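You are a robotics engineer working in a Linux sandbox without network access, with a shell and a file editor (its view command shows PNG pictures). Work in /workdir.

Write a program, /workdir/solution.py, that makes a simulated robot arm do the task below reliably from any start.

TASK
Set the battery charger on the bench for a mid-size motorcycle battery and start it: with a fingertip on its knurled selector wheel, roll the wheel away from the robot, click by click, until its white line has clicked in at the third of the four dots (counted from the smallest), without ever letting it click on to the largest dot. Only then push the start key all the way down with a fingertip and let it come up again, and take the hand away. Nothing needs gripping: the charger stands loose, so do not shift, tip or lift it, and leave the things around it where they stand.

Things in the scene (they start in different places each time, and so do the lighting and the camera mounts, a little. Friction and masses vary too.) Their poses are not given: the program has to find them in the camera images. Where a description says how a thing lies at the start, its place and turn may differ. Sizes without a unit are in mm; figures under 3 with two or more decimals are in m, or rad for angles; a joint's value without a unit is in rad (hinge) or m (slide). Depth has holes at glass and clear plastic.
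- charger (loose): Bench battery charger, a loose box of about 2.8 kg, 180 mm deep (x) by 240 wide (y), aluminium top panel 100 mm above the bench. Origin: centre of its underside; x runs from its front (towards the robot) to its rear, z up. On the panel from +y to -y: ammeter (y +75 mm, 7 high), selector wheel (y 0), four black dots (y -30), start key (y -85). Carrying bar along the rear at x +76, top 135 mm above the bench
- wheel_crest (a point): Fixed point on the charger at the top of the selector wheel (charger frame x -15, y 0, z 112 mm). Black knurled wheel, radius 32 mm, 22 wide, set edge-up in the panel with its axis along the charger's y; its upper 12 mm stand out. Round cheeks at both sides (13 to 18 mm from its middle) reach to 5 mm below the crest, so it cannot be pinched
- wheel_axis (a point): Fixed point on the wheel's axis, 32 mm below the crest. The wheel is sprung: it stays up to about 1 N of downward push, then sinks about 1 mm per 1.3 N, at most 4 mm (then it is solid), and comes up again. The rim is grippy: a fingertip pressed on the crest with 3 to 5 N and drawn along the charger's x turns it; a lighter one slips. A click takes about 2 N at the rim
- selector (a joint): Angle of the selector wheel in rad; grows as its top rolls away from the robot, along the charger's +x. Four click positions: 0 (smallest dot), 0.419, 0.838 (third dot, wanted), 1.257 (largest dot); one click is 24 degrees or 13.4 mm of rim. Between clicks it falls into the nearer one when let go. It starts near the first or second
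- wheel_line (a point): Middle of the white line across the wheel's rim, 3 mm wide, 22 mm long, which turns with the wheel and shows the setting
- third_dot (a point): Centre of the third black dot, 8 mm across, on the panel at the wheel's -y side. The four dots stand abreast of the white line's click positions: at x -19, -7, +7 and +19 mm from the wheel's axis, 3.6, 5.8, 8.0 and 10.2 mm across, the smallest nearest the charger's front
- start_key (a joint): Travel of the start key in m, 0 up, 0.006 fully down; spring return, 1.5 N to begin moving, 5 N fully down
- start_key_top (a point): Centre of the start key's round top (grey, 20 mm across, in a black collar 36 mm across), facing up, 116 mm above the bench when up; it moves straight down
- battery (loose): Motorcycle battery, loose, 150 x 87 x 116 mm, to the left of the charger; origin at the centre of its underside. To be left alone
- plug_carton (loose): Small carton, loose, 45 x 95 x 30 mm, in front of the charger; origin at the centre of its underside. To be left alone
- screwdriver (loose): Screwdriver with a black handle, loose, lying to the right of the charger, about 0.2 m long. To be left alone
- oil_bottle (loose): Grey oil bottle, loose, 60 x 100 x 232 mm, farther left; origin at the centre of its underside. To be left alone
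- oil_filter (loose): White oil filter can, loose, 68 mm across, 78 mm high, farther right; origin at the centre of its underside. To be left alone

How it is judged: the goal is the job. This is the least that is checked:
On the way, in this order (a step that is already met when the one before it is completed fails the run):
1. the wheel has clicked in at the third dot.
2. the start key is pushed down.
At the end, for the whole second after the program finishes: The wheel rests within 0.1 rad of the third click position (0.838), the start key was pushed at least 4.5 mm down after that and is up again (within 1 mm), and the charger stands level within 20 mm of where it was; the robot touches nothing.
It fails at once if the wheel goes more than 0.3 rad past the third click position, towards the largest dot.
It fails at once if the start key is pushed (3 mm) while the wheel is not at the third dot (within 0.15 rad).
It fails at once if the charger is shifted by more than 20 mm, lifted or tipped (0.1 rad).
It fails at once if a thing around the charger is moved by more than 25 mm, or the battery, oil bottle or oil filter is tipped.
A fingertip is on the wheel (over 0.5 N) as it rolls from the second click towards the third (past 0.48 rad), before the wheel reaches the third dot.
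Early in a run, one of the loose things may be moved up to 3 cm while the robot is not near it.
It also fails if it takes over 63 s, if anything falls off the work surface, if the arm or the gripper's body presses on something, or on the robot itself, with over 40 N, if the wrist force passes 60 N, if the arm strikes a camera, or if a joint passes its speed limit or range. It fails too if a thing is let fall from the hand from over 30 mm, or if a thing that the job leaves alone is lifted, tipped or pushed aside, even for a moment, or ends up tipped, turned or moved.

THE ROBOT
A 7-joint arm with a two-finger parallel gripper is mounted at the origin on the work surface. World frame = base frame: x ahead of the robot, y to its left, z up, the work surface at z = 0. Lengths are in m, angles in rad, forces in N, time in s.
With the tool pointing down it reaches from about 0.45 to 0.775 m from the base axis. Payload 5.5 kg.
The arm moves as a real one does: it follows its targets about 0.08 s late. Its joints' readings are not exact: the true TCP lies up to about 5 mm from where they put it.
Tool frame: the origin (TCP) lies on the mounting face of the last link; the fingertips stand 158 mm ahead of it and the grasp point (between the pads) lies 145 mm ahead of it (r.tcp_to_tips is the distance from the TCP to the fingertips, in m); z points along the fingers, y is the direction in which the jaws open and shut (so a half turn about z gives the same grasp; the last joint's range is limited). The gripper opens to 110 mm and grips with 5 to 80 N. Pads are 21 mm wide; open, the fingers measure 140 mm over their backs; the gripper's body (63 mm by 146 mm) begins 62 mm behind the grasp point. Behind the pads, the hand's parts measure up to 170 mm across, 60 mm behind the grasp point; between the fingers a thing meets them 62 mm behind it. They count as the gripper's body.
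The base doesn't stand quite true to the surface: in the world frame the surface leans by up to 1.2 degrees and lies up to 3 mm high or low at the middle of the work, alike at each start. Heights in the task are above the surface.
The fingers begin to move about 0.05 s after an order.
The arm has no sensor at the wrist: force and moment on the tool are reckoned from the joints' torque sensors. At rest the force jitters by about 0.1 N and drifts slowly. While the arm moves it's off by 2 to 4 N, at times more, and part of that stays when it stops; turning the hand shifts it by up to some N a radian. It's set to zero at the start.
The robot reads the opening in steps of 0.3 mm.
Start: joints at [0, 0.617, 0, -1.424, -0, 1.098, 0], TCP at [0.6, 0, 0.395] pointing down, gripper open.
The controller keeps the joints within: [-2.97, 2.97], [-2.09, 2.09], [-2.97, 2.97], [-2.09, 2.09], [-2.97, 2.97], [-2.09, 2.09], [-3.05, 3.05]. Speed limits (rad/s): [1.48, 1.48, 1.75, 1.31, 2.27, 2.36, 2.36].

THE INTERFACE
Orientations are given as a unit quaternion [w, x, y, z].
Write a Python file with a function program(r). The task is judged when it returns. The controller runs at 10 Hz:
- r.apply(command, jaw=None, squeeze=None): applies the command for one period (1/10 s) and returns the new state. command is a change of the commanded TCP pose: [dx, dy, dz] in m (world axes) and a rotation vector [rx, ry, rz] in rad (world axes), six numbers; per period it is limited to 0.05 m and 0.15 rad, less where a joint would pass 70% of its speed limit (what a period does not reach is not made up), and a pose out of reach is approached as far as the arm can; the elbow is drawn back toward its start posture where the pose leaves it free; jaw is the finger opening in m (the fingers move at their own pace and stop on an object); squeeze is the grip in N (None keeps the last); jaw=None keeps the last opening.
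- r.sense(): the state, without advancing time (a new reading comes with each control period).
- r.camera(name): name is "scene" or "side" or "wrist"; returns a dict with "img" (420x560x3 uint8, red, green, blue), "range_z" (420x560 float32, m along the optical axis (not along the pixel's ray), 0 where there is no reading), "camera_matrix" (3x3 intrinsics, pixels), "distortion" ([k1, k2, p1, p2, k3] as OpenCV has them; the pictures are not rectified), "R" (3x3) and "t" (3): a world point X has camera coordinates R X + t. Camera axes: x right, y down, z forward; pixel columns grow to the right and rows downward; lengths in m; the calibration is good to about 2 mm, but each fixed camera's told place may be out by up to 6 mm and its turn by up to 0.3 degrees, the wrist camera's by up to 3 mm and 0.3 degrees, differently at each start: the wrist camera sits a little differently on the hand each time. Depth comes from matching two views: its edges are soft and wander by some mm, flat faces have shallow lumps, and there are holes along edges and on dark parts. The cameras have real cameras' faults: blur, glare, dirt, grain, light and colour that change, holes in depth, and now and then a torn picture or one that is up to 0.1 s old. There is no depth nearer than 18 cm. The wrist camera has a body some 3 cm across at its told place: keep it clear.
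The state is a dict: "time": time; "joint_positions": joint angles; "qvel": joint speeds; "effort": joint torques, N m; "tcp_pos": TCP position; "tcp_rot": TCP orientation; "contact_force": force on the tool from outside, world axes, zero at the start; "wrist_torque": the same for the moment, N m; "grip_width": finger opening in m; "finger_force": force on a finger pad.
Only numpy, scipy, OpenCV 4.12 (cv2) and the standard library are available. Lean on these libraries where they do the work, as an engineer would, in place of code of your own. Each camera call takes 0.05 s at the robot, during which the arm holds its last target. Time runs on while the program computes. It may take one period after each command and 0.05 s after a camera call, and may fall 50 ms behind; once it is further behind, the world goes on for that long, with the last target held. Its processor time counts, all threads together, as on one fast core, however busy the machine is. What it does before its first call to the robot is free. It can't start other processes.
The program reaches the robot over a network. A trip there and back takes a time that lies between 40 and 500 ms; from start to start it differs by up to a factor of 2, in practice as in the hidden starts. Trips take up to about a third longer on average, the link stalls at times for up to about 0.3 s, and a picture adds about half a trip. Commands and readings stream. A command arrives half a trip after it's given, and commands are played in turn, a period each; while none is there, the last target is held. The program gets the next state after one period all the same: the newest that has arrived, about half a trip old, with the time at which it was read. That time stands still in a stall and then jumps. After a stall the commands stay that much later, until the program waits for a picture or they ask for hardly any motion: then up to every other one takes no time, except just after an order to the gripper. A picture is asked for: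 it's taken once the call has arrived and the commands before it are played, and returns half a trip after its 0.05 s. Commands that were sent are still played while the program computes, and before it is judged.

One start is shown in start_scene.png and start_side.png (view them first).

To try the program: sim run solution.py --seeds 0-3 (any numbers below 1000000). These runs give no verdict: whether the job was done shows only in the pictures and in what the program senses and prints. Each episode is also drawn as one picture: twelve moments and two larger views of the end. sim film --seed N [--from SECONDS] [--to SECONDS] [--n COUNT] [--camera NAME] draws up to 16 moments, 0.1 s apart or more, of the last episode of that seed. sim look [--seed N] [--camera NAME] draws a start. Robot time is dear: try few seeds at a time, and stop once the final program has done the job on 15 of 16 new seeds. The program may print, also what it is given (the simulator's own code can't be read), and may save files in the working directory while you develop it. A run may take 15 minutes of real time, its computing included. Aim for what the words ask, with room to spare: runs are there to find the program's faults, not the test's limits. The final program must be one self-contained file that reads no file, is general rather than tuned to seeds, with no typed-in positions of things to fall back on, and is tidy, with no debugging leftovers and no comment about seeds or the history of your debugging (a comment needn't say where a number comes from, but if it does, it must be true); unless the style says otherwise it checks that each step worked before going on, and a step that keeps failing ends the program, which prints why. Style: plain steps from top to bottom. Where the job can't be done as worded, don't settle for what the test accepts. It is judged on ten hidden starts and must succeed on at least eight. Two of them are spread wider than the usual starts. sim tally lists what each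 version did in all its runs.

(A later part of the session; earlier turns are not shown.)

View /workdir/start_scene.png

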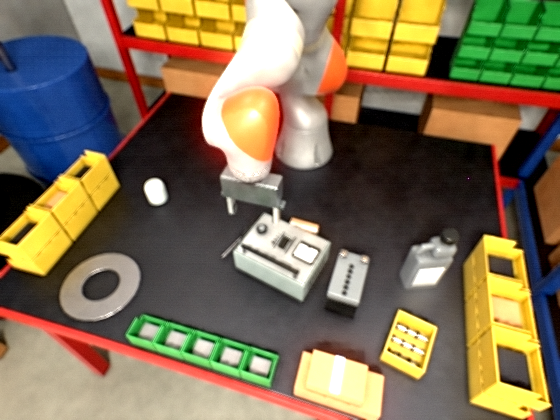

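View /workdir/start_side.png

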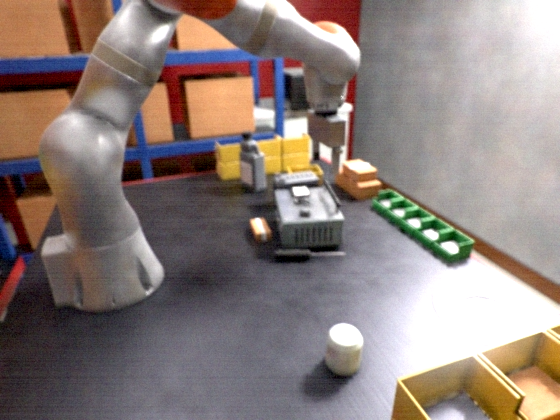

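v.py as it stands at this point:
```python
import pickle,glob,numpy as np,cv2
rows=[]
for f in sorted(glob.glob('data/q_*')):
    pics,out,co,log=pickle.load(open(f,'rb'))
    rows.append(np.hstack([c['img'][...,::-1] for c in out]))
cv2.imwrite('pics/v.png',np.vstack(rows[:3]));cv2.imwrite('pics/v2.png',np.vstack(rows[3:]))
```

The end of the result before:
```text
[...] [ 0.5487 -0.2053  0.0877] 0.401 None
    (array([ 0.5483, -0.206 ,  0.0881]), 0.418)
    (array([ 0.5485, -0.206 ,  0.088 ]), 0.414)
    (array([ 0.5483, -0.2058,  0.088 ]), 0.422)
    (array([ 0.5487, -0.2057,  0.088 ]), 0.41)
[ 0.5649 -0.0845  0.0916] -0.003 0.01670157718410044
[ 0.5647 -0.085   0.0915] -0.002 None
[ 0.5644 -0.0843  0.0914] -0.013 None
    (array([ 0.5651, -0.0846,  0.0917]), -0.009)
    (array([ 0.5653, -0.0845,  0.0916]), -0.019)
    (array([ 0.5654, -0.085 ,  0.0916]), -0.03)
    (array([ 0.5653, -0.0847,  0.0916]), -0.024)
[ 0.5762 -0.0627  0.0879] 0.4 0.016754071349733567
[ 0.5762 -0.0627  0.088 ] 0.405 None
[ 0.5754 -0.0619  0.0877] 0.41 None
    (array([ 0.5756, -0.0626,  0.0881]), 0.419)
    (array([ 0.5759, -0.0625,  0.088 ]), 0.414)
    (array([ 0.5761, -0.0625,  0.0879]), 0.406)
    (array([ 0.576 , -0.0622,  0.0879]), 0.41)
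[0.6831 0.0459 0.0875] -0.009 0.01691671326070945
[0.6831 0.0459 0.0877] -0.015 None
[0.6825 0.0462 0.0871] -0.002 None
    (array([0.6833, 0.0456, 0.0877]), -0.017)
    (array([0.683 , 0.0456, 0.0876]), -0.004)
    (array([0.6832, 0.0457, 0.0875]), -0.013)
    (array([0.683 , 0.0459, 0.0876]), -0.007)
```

```bash
cd /workdir; sim run dbg.py --seeds 2-5
```

```text
seed 2: ran (36.04 s, 1.98 s of it while the program computed)
  peaks (forces smoothed over 0.04 s; joint_speed as a share of its limit): {'wrist_N': 12.93, 'joint_speed': 0.32}
  printed:
    charger found, wheel at dot 1 (-0.01 rad)
    rolled, wheel at dot 2 (0.43 rad)
    rolled, wheel at dot 3 (0.85 rad)
    key pushed onto its stop, -0.3 mm from where it was expected
    charger started: wheel at 0.85 rad, key up, charger 0.5 mm from where it was
    r_0.6480_0.0178 11 pics
seed 3: ran (36.88 s, 1.88 s of it while the program computed)
  peaks (forces smoothed over 0.04 s; joint_speed as a share of its limit): {'wrist_N': 17.14, 'joint_speed': 0.4}
  printed:
    charger found, wheel at dot 1 (0.02 rad)
    rolled, wheel at dot 2 (0.43 rad)
    rolled, wheel at dot 3 (0.85 rad)
    key pushed onto its stop, +0.3 mm from where it was expected
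    charger started: wheel at 0.85 rad, key up, charger 0.0 mm from where it was
    r_0.4437_-0.0503 11 pics
seed 4: ran (28.07 s, 1.55 s of it while the program computed)
  peaks (forces smoothed over 0.04 s; joint_speed as a share of its limit): {'wrist_N': 12.4, 'joint_speed': 0.3}
  printed:
    charger found, wheel at dot 2 (0.40 rad)
    rolled, wheel at dot 3 (0.83 rad)
    key pushed onto its stop, +0.1 mm from where it was expected
    charger started: wheel at 0.83 rad, key up, charger 0.7 mm from where it was
    r_0.5331_-0.0694 9 pics
seed 5: ran (31.7 s, 1.47 s of it while the program computed)
  peaks (forces smoothed over 0.04 s; joint_speed as a share of its limit): {'wrist_N': 13.96, 'joint_speed': 0.27}
  printed:
    charger found, wheel at dot 2 (0.41 rad)
    rolled, wheel at dot 3 (0.84 rad)
    key pushed onto its stop, -0.1 mm from where it was expected
    charger started: wheel at 0.84 rad, key up, charger 0.5 mm from where it was
    r_0.5056_-0.2085 9 pics
seed 2 drawn, picture: /workdir/pics/film_14_2.png
seed 3 drawn, picture: /workdir/pics/film_14_3.png
seed 4 drawn, picture: /workdir/pics/film_14_4.png
seed 5 drawn, picture: /workdir/pics/film_14_5.png
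4 run
```

```bash
cd /workdir; cat > plot.py <<'E'
import pickle,glob,sys,numpy as np,cv2
rows=[];ims=[]
for f in sorted(glob.glob('data/r_*'))[:6]:
    log,pics=pickle.load(open(f,'rb'))
    t=np.array([s['time'] for _,s in log]);z=np.array([s['tcp_pos'][2] for _,s in log]);F=np.array([s['contact_force'] for _,s in log])
    im=np.full((280,1600,3),255,'u1')
    for k in range(-5,21,5): cv2.line(im,(0,220-k*10),(1600,220-k*10),(200,200,200));cv2.putText(im,str(k),(0,220-k*10),0,.4,(0,0,0))
    for y,c in ((F[:,2],(0,0,255)),(F[:,0],(0,160,0)),((z-z.min())*1000,(255,0,0))):
        cv2.polylines(im,[np.c_[t*40,220-y*10].astype('i4')],False,c)
    rows.append(im); ims.append(pics[-1][2]['img'][60:280,130:450,::-1])
cv2.imwrite('pics/v.png',np.vstack(rows+[np.hstack((ims+[ims[0]*0]*5)[:5])]))
E
python3 plot.py; sim film --seed 3 --from 9 --to 33 --n 12 --camera wrist
```

View /workdir/pics/v.png

View /workdir/pics/film_14_3.png

```text
picture: /workdir/pics/part_0_3.png
```

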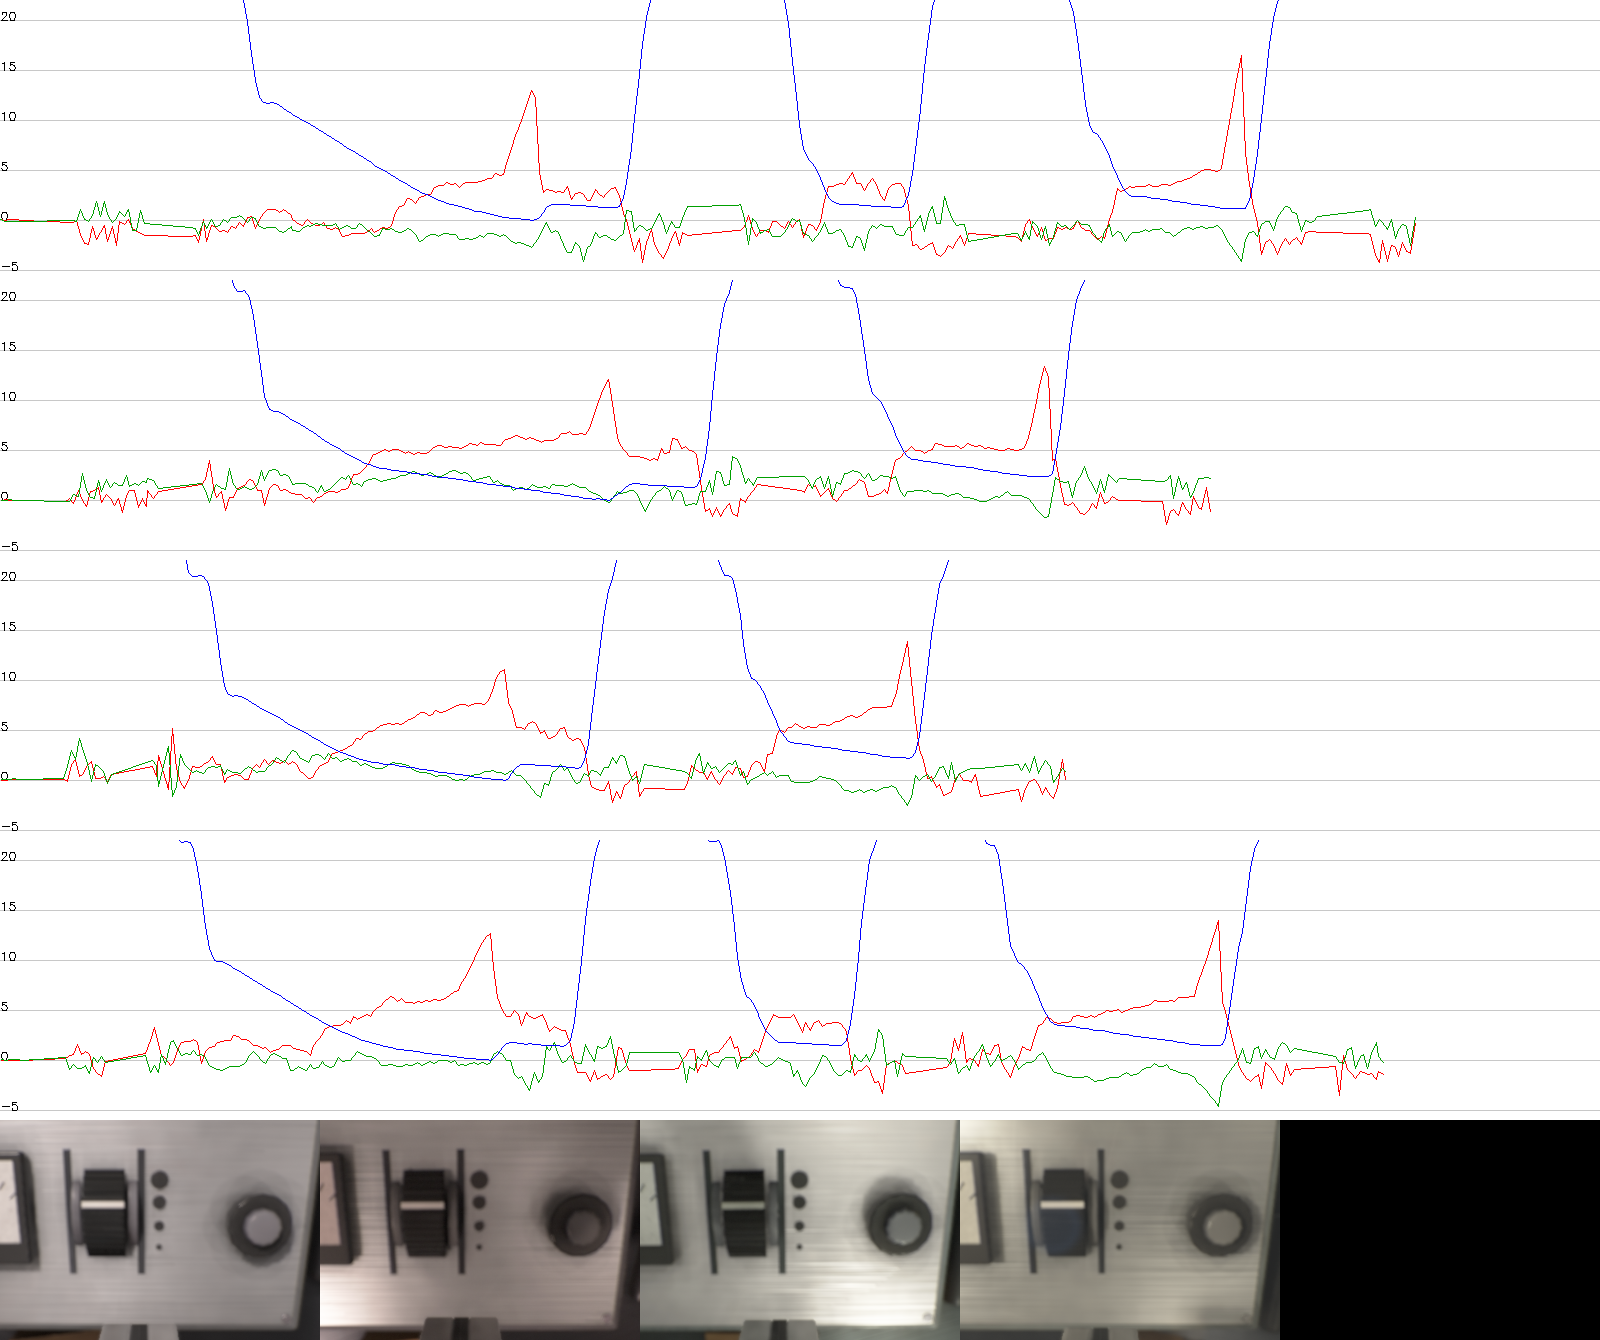

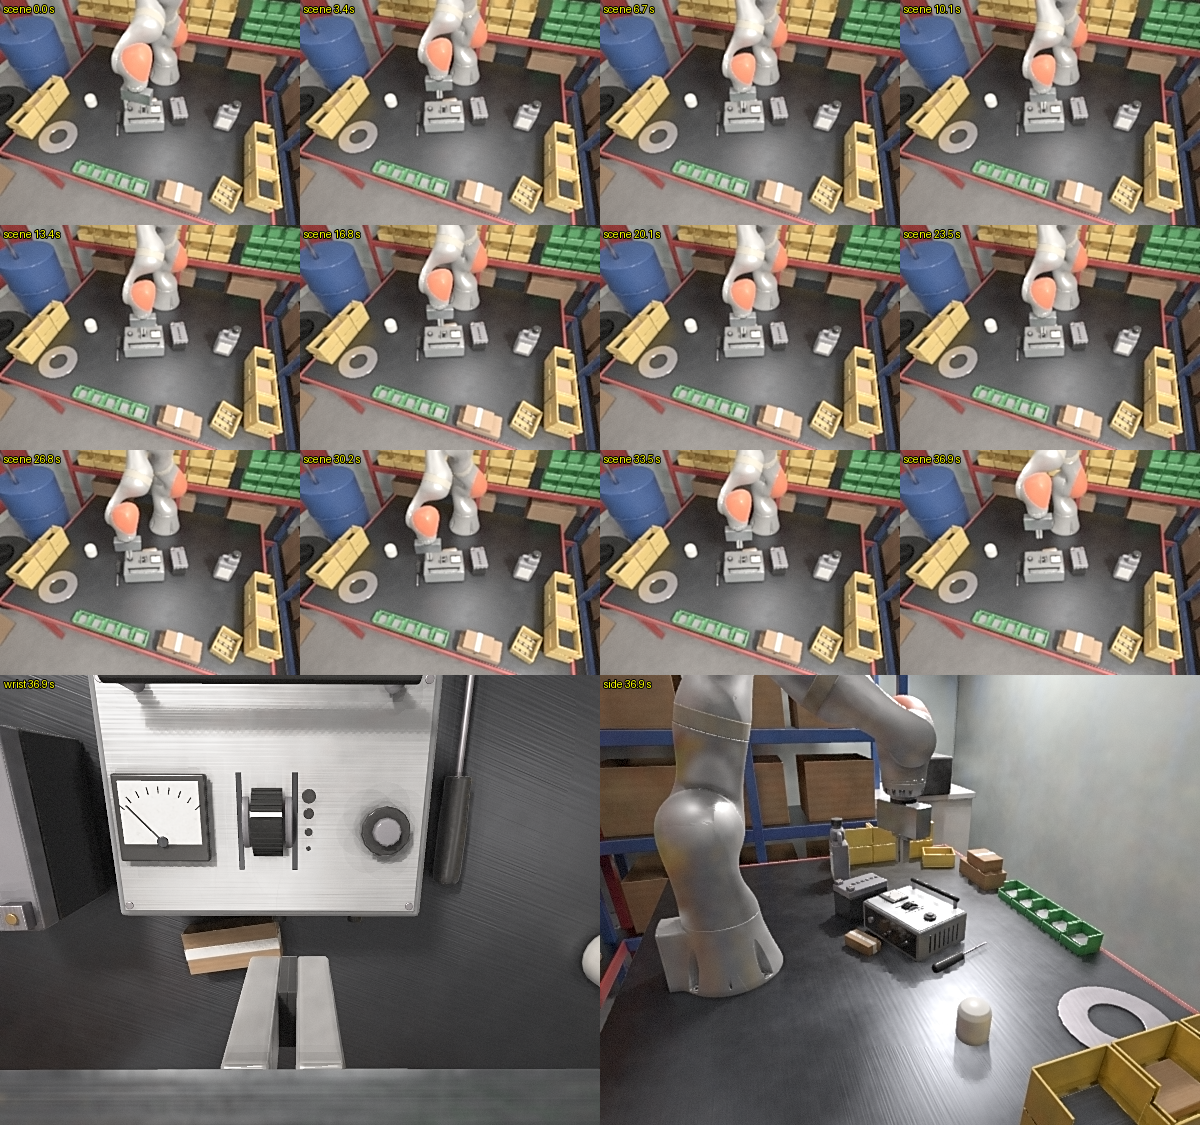

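```bash
cd /workdir; sim run solution.py --seeds 100-107
```

```text
seed 100: ran (36.77 s, 1.62 s of it while the program computed)
  peaks (forces smoothed over 0.04 s; joint_speed as a share of its limit): {'wrist_N': 19.21, 'joint_speed': 0.38}
  printed:
    charger found, wheel at dot 1 (-0.03 rad)
    rolled, wheel at dot 2 (0.42 rad)
    rolled, wheel at dot 3 (0.84 rad)
    key pushed onto its stop, -0.1 mm from where it was expected
    charger started: wheel at 0.84 rad, key up, charger 0.5 mm from where it was
seed 101: ran (29.84 s, 1.23 s of it while the program computed)
  peaks (forces smoothed over 0.04 s; joint_speed as a share of its limit): {'wrist_N': 13.42, 'joint_speed': 0.32}
  printed:
    charger found, wheel at dot 2 (0.40 rad)
    rolled, wheel at dot 3 (0.83 rad)
    key pushed onto its stop, -0.2 mm from where it was expected
    charger started: wheel at 0.83 rad, key up, charger 0.5 mm from where it was
seed 102: ran (28.59 s, 1.13 s of it while the program computed)
  peaks (forces smoothed over 0.04 s; joint_speed as a share of its limit): {'wrist_N': 15.46, 'joint_speed': 0.4}
  printed:
    charger found, wheel at dot 2 (0.41 rad)
    rolled, wheel at dot 3 (0.83 rad)
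    key pushed onto its stop, -0.2 mm from where it was expected
    charger started: wheel at 0.83 rad, key up, charger 0.1 mm from where it was
seed 103: ran (35.81 s, 1.55 s of it while the program computed)
  peaks (forces smoothed over 0.04 s; joint_speed as a share of its limit): {'wrist_N': 11.87, 'joint_speed': 0.31}
  printed:
    charger found, wheel at dot 1 (-0.03 rad)
    rolled, wheel at dot 2 (0.42 rad)
    rolled, wheel at dot 3 (0.84 rad)
    key pushed onto its stop, -0.2 mm from where it was expected
    charger started: wheel at 0.84 rad, key up, charger 0.7 mm from where it was
seed 104: ran (31.95 s, 1.17 s of it while the program computed)
  peaks (forces smoothed over 0.04 s; joint_speed as a share of its limit): {'wrist_N': 15.27, 'joint_speed': 0.3}
  printed:
    charger found, wheel at dot 2 (0.42 rad)
    rolled, wheel at dot 3 (0.84 rad)
    key pushed onto its stop, -0.4 mm from where it was expected
    charger started: wheel at 0.84 rad, key up, charger 0.5 mm from where it was
seed 105: ran (37.24 s, 1.51 s of it while the program computed)
  peaks (forces smoothed over 0.04 s; joint_speed as a share of its limit): {'wrist_N': 14.53, 'joint_speed': 0.29}
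  printed:
    charger found, wheel at dot 1 (0.01 rad)
    rolled, wheel at dot 2 (0.42 rad)
    rolled, wheel at dot 3 (0.85 rad)
    key pushed onto its stop, +0.2 mm from where it was expected
    charger started: wheel at 0.85 rad, key up, charger 0.0 mm from where it was
seed 106: ran (36.11 s, 1.53 s of it while the program computed)
  peaks (forces smoothed over 0.04 s; joint_speed as a share of its limit): {'wrist_N': 12.93, 'joint_speed': 0.4}
  printed:
    charger found, wheel at dot 1 (-0.02 rad)
    rolled, wheel at dot 2 (0.41 rad)
    rolled, wheel at dot 3 (0.83 rad)
    key pushed onto its stop, +0.2 mm from where it was expected
    charger started: wheel at 0.83 rad, key up, charger 0.0 mm from where it was
seed 107: ran (36.01 s, 1.53 s of it while the program computed)
  peaks (forces smoothed over 0.04 s; joint_speed as a share of its limit): {'wrist_N': 13.9, 'joint_speed': 0.32}
  printed:
    charger found, wheel at dot 1 (-0.01 rad)
    rolled, wheel at dot 2 (0.41 rad)
    rolled, wheel at dot 3 (0.83 rad)
    key pushed onto its stop, +0.2 mm from where it was expected
    charger started: wheel at 0.83 rad, key up, charger 0.1 mm from where it was
seed 100 drawn, picture: /workdir/pics/film_22_100.png
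seed 101 drawn, picture: /workdir/pics/film_22_101.png
seed 102 drawn, picture: /workdir/pics/film_22_102.png
seed 103 drawn, picture: /workdir/pics/film_22_103.png
seed 104 drawn, picture: /workdir/pics/film_22_104.png
seed 105 drawn, picture: /workdir/pics/film_22_105.png
seed 106 drawn, picture: /workdir/pics/film_22_106.png
seed 107 drawn, picture: /workdir/pics/film_22_107.png
8 run
```

```bash
cd /workdir; sim run solution.py --seeds 108-115; python3 - <<'E'
import cv2,glob,numpy as np
fs=[sorted(glob.glob('pics/film_*_%d.png'%s))[-1] for s in range(100,116)]
ims=[cv2.imread(f) for f in fs]
w=[cv2.resize(i[675:,:600],(400,300),interpolation=cv2.INTER_AREA) for i in ims]
cv2.imwrite('pics/v.png',np.vstack([np.hstack(w[k:k+4]) for k in range(0,16,4)]))
w=[np.hstack([i[:225,:300],i[450:675,900:]]) for i in ims]+[np.zeros((225,600,3),'u1')]*2
cv2.imwrite('pics/v2.png',np.vstack([np.hstack(w[k:k+3]) for k in range(0,18,3)]))
E
```

View /workdir/pics/v.png

View /workdir/pics/v2.png

```text
seed 108: ran (28.42 s, 1.18 s of it while the program computed)
  peaks (forces smoothed over 0.04 s; joint_speed as a share of its limit): {'wrist_N': 15.41, 'joint_speed': 0.39}
  printed:
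    charger found, wheel at dot 2 (0.42 rad)
    rolled, wheel at dot 3 (0.86 rad)
    key pushed onto its stop, -0.1 mm from where it was expected
    charger started: wheel at 0.84 rad, key up, charger 0.5 mm from where it was
seed 109: ran (37.13 s, 1.57 s of it while the program computed)
  peaks (forces smoothed over 0.04 s; joint_speed as a share of its limit): {'wrist_N': 14.97, 'joint_speed': 0.24}
  printed:
    charger found, wheel at dot 1 (-0.01 rad)
    rolled, wheel at dot 2 (0.42 rad)
    rolled, wheel at dot 3 (0.84 rad)
    key pushed onto its stop, -0.3 mm from where it was expected
    charger started: wheel at 0.84 rad, key up, charger 0.5 mm from where it was
seed 110: ran (39.19 s, 1.54 s of it while the program computed)
  peaks (forces smoothed over 0.04 s; joint_speed as a share of its limit): {'wrist_N': 15.0, 'joint_speed': 0.3}
  printed:
    charger found, wheel at dot 1 (-0.02 rad)
    rolled, wheel at dot 2 (0.42 rad)
    rolled, wheel at dot 3 (0.85 rad)
    key pushed onto its stop, -0.2 mm from where it was expected
    charger started: wheel at 0.83 rad, key up, charger 0.5 mm from where it was
seed 111: ran (36.87 s, 1.52 s of it while the program computed)
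  peaks (forces smoothed over 0.04 s; joint_speed as a share of its limit): {'wrist_N': 13.85, 'joint_speed': 0.29}
  printed:
    charger found, wheel at dot 1 (-0.03 rad)
    rolled, wheel at dot 2 (0.40 rad)
    rolled, wheel at dot 3 (0.83 rad)
    key pushed onto its stop, +0.1 mm from where it was expected
    charger started: wheel at 0.83 rad, key up, charger 0.1 mm from where it was
seed 112: ran (31.52 s, 1.12 s of it while the program computed)
  peaks (forces smoothed over 0.04 s; joint_speed as a share of its limit): {'wrist_N': 13.83, 'joint_speed': 0.3}
  printed:
    charger found, wheel at dot 2 (0.43 rad)
    rolled, wheel at dot 3 (0.85 rad)
    key pushed onto its stop, -0.1 mm from where it was expected
    charger started: wheel at 0.85 rad, key up, charger 0.0 mm from where it was
seed 113: ran (31.44 s, 1.1 s of it while the program computed)
  peaks (forces smoothed over 0.04 s; joint_speed as a share of its limit): {'wrist_N': 14.6, 'joint_speed': 0.27}
  printed:
    charger found, wheel at dot 2 (0.40 rad)
    rolled, wheel at dot 3 (0.84 rad)
    key pushed onto its stop, -0.4 mm from where it was expected
    charger started: wheel at 0.84 rad, key up, charger 0.5 mm from where it was
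seed 114: ran (29.03 s, 1.18 s of it while the program computed)
  peaks (forces smoothed over 0.04 s; joint_speed as a share of its limit): {'wrist_N': 12.2, 'joint_speed': 0.3}
  printed:
    charger found, wheel at dot 2 (0.40 rad)
    rolled, wheel at dot 3 (0.84 rad)
    key pushed onto its stop, +0.0 mm from where it was expected
    charger started: wheel at 0.84 rad, key up, charger 0.5 mm from where it was
seed 115: ran (34.85 s, 1.5 s of it while the program computed)
  peaks (forces smoothed over 0.04 s; joint_speed as a share of its limit): {'wrist_N': 15.38, 'joint_speed': 0.36}
  printed:
    charger found, wheel at dot 1 (0.02 rad)
    rolled, wheel at dot 2 (0.42 rad)
    rolled, wheel at dot 3 (0.84 rad)
    key pushed onto its stop, +0.3 mm from where it was expected
    charger started: wheel at 0.85 rad, key up, charger 0.0 mm from where it was
seed 108 drawn, picture: /workdir/pics/film_30_108.png
seed 109 drawn, picture: /workdir/pics/film_30_109.png
seed 110 drawn, picture: /workdir/pics/film_30_110.png
seed 111 drawn, picture: /workdir/pics/film_30_111.png
seed 112 drawn, picture: /workdir/pics/film_30_112.png
seed 113 drawn, picture: /workdir/pics/film_30_113.png
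seed 114 drawn, picture: /workdir/pics/film_30_114.png
seed 115 drawn, picture: /workdir/pics/film_30_115.png
8 run
```

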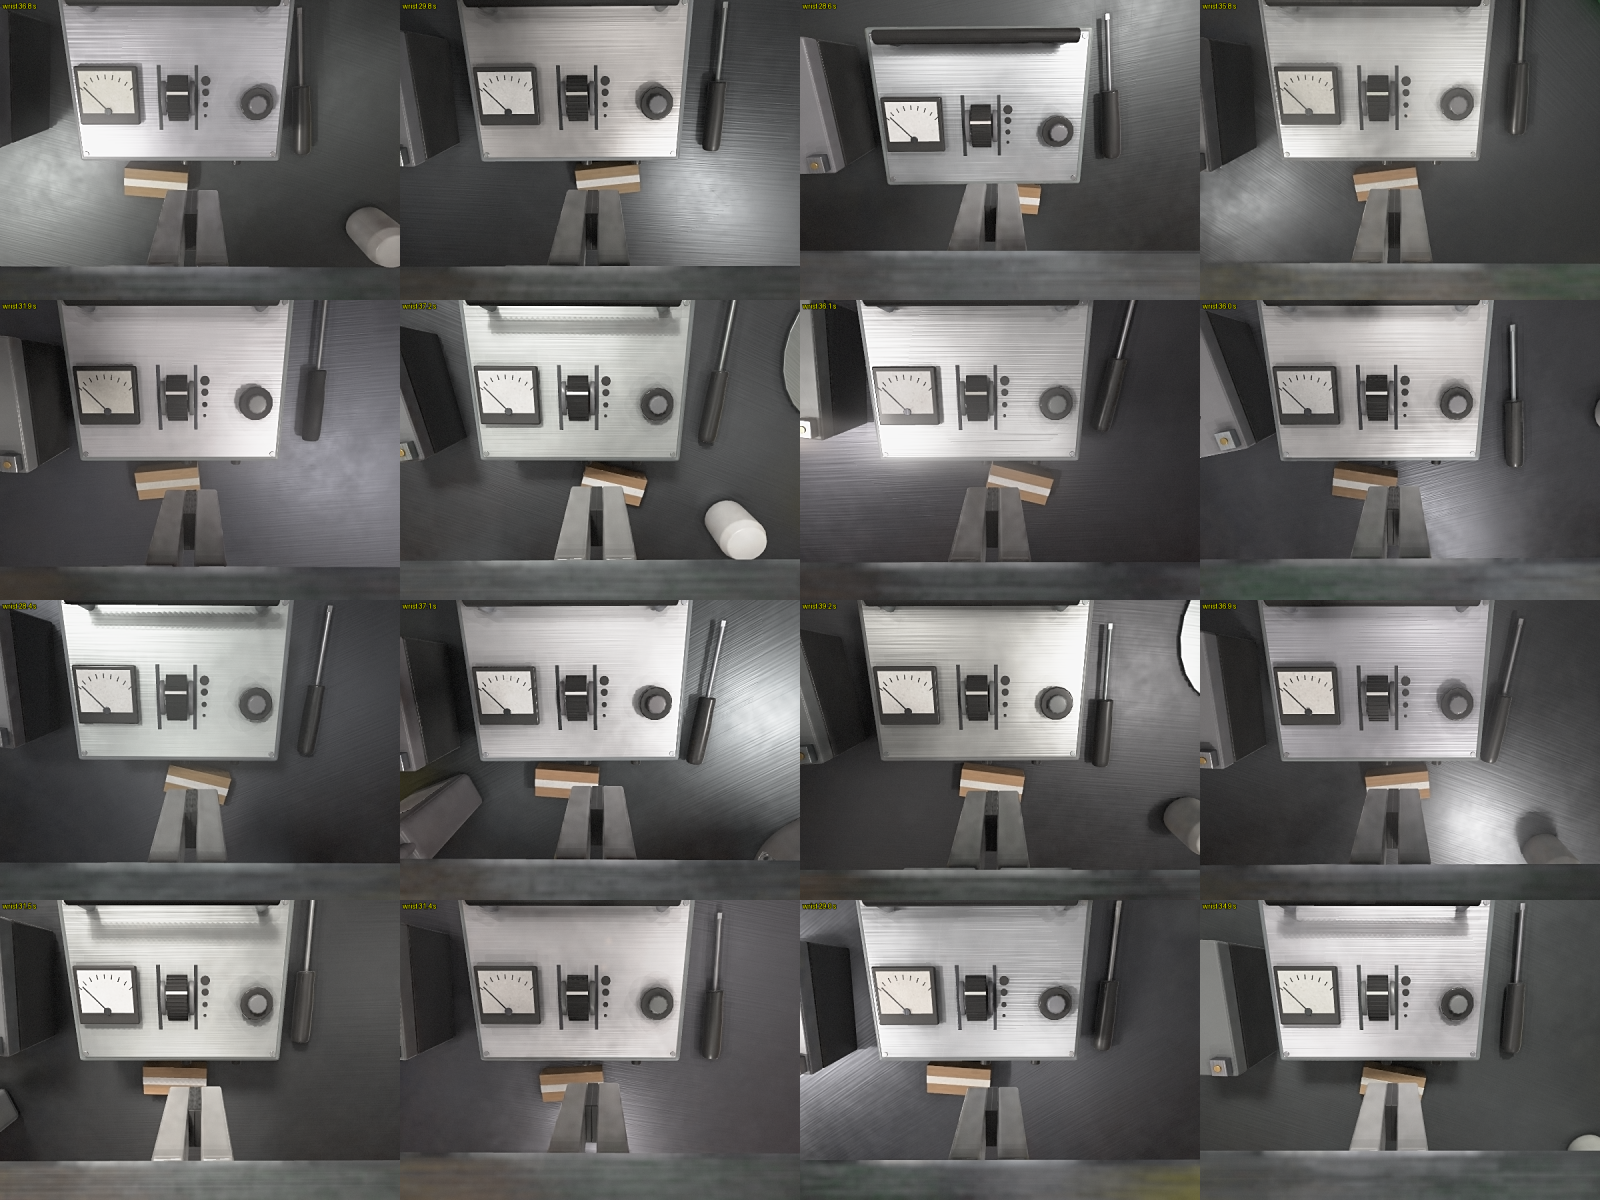

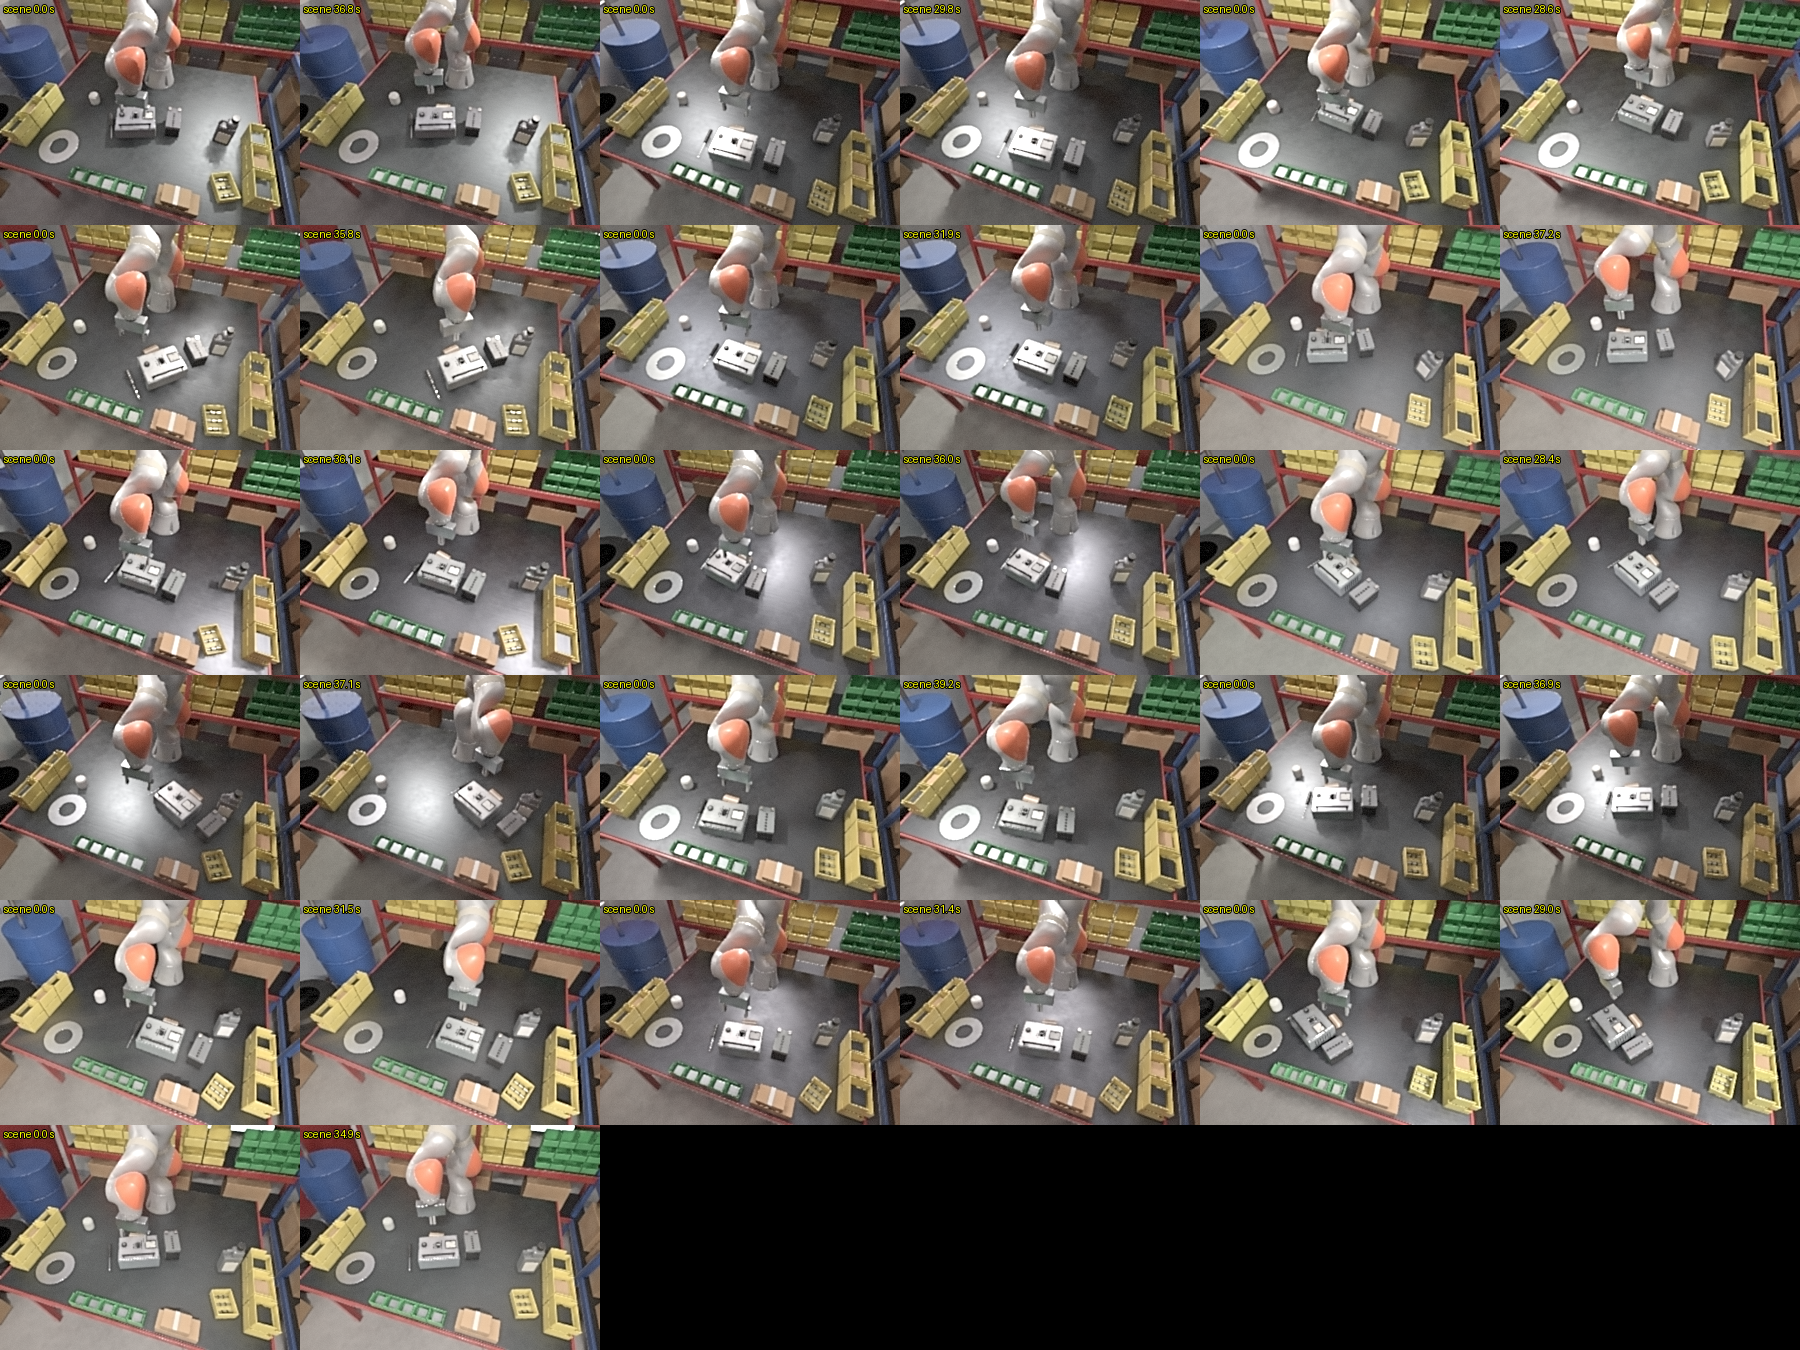

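```bash
cd /workdir; rm -rf base.py fine.py probe.py t.py v.py plot.py dbg.py harness.txt data __pycache__; sim tally; ls
```

```text
version 1, probe.py: 2 runs, on seeds 0-1; peak wrist force 1 N, highest fall 0 mm, largest shift of a thing to be left alone 0 mm
version 2, probe.py: 6 runs, on seeds 0-5; peak wrist force 2 N, highest fall 0 mm, largest shift of a thing to be left alone 0 mm
version 3, probe.py: 2 runs, on seeds 2-3; peak wrist force 42 N, highest fall 0 mm, largest shift of a thing to be left alone 0 mm
version 4, dbg.py: 4 runs, on seeds 2-5; peak wrist force 17 N, highest fall 0 mm, largest shift of a thing to be left alone 0 mm
version 5, solution.py as it stands: 16 runs, on seeds 100-115; peak wrist force 19 N, highest fall 0 mm, largest shift of a thing to be left alone 0 mm
pics
solution.py
start_scene.png
start_side.png
```

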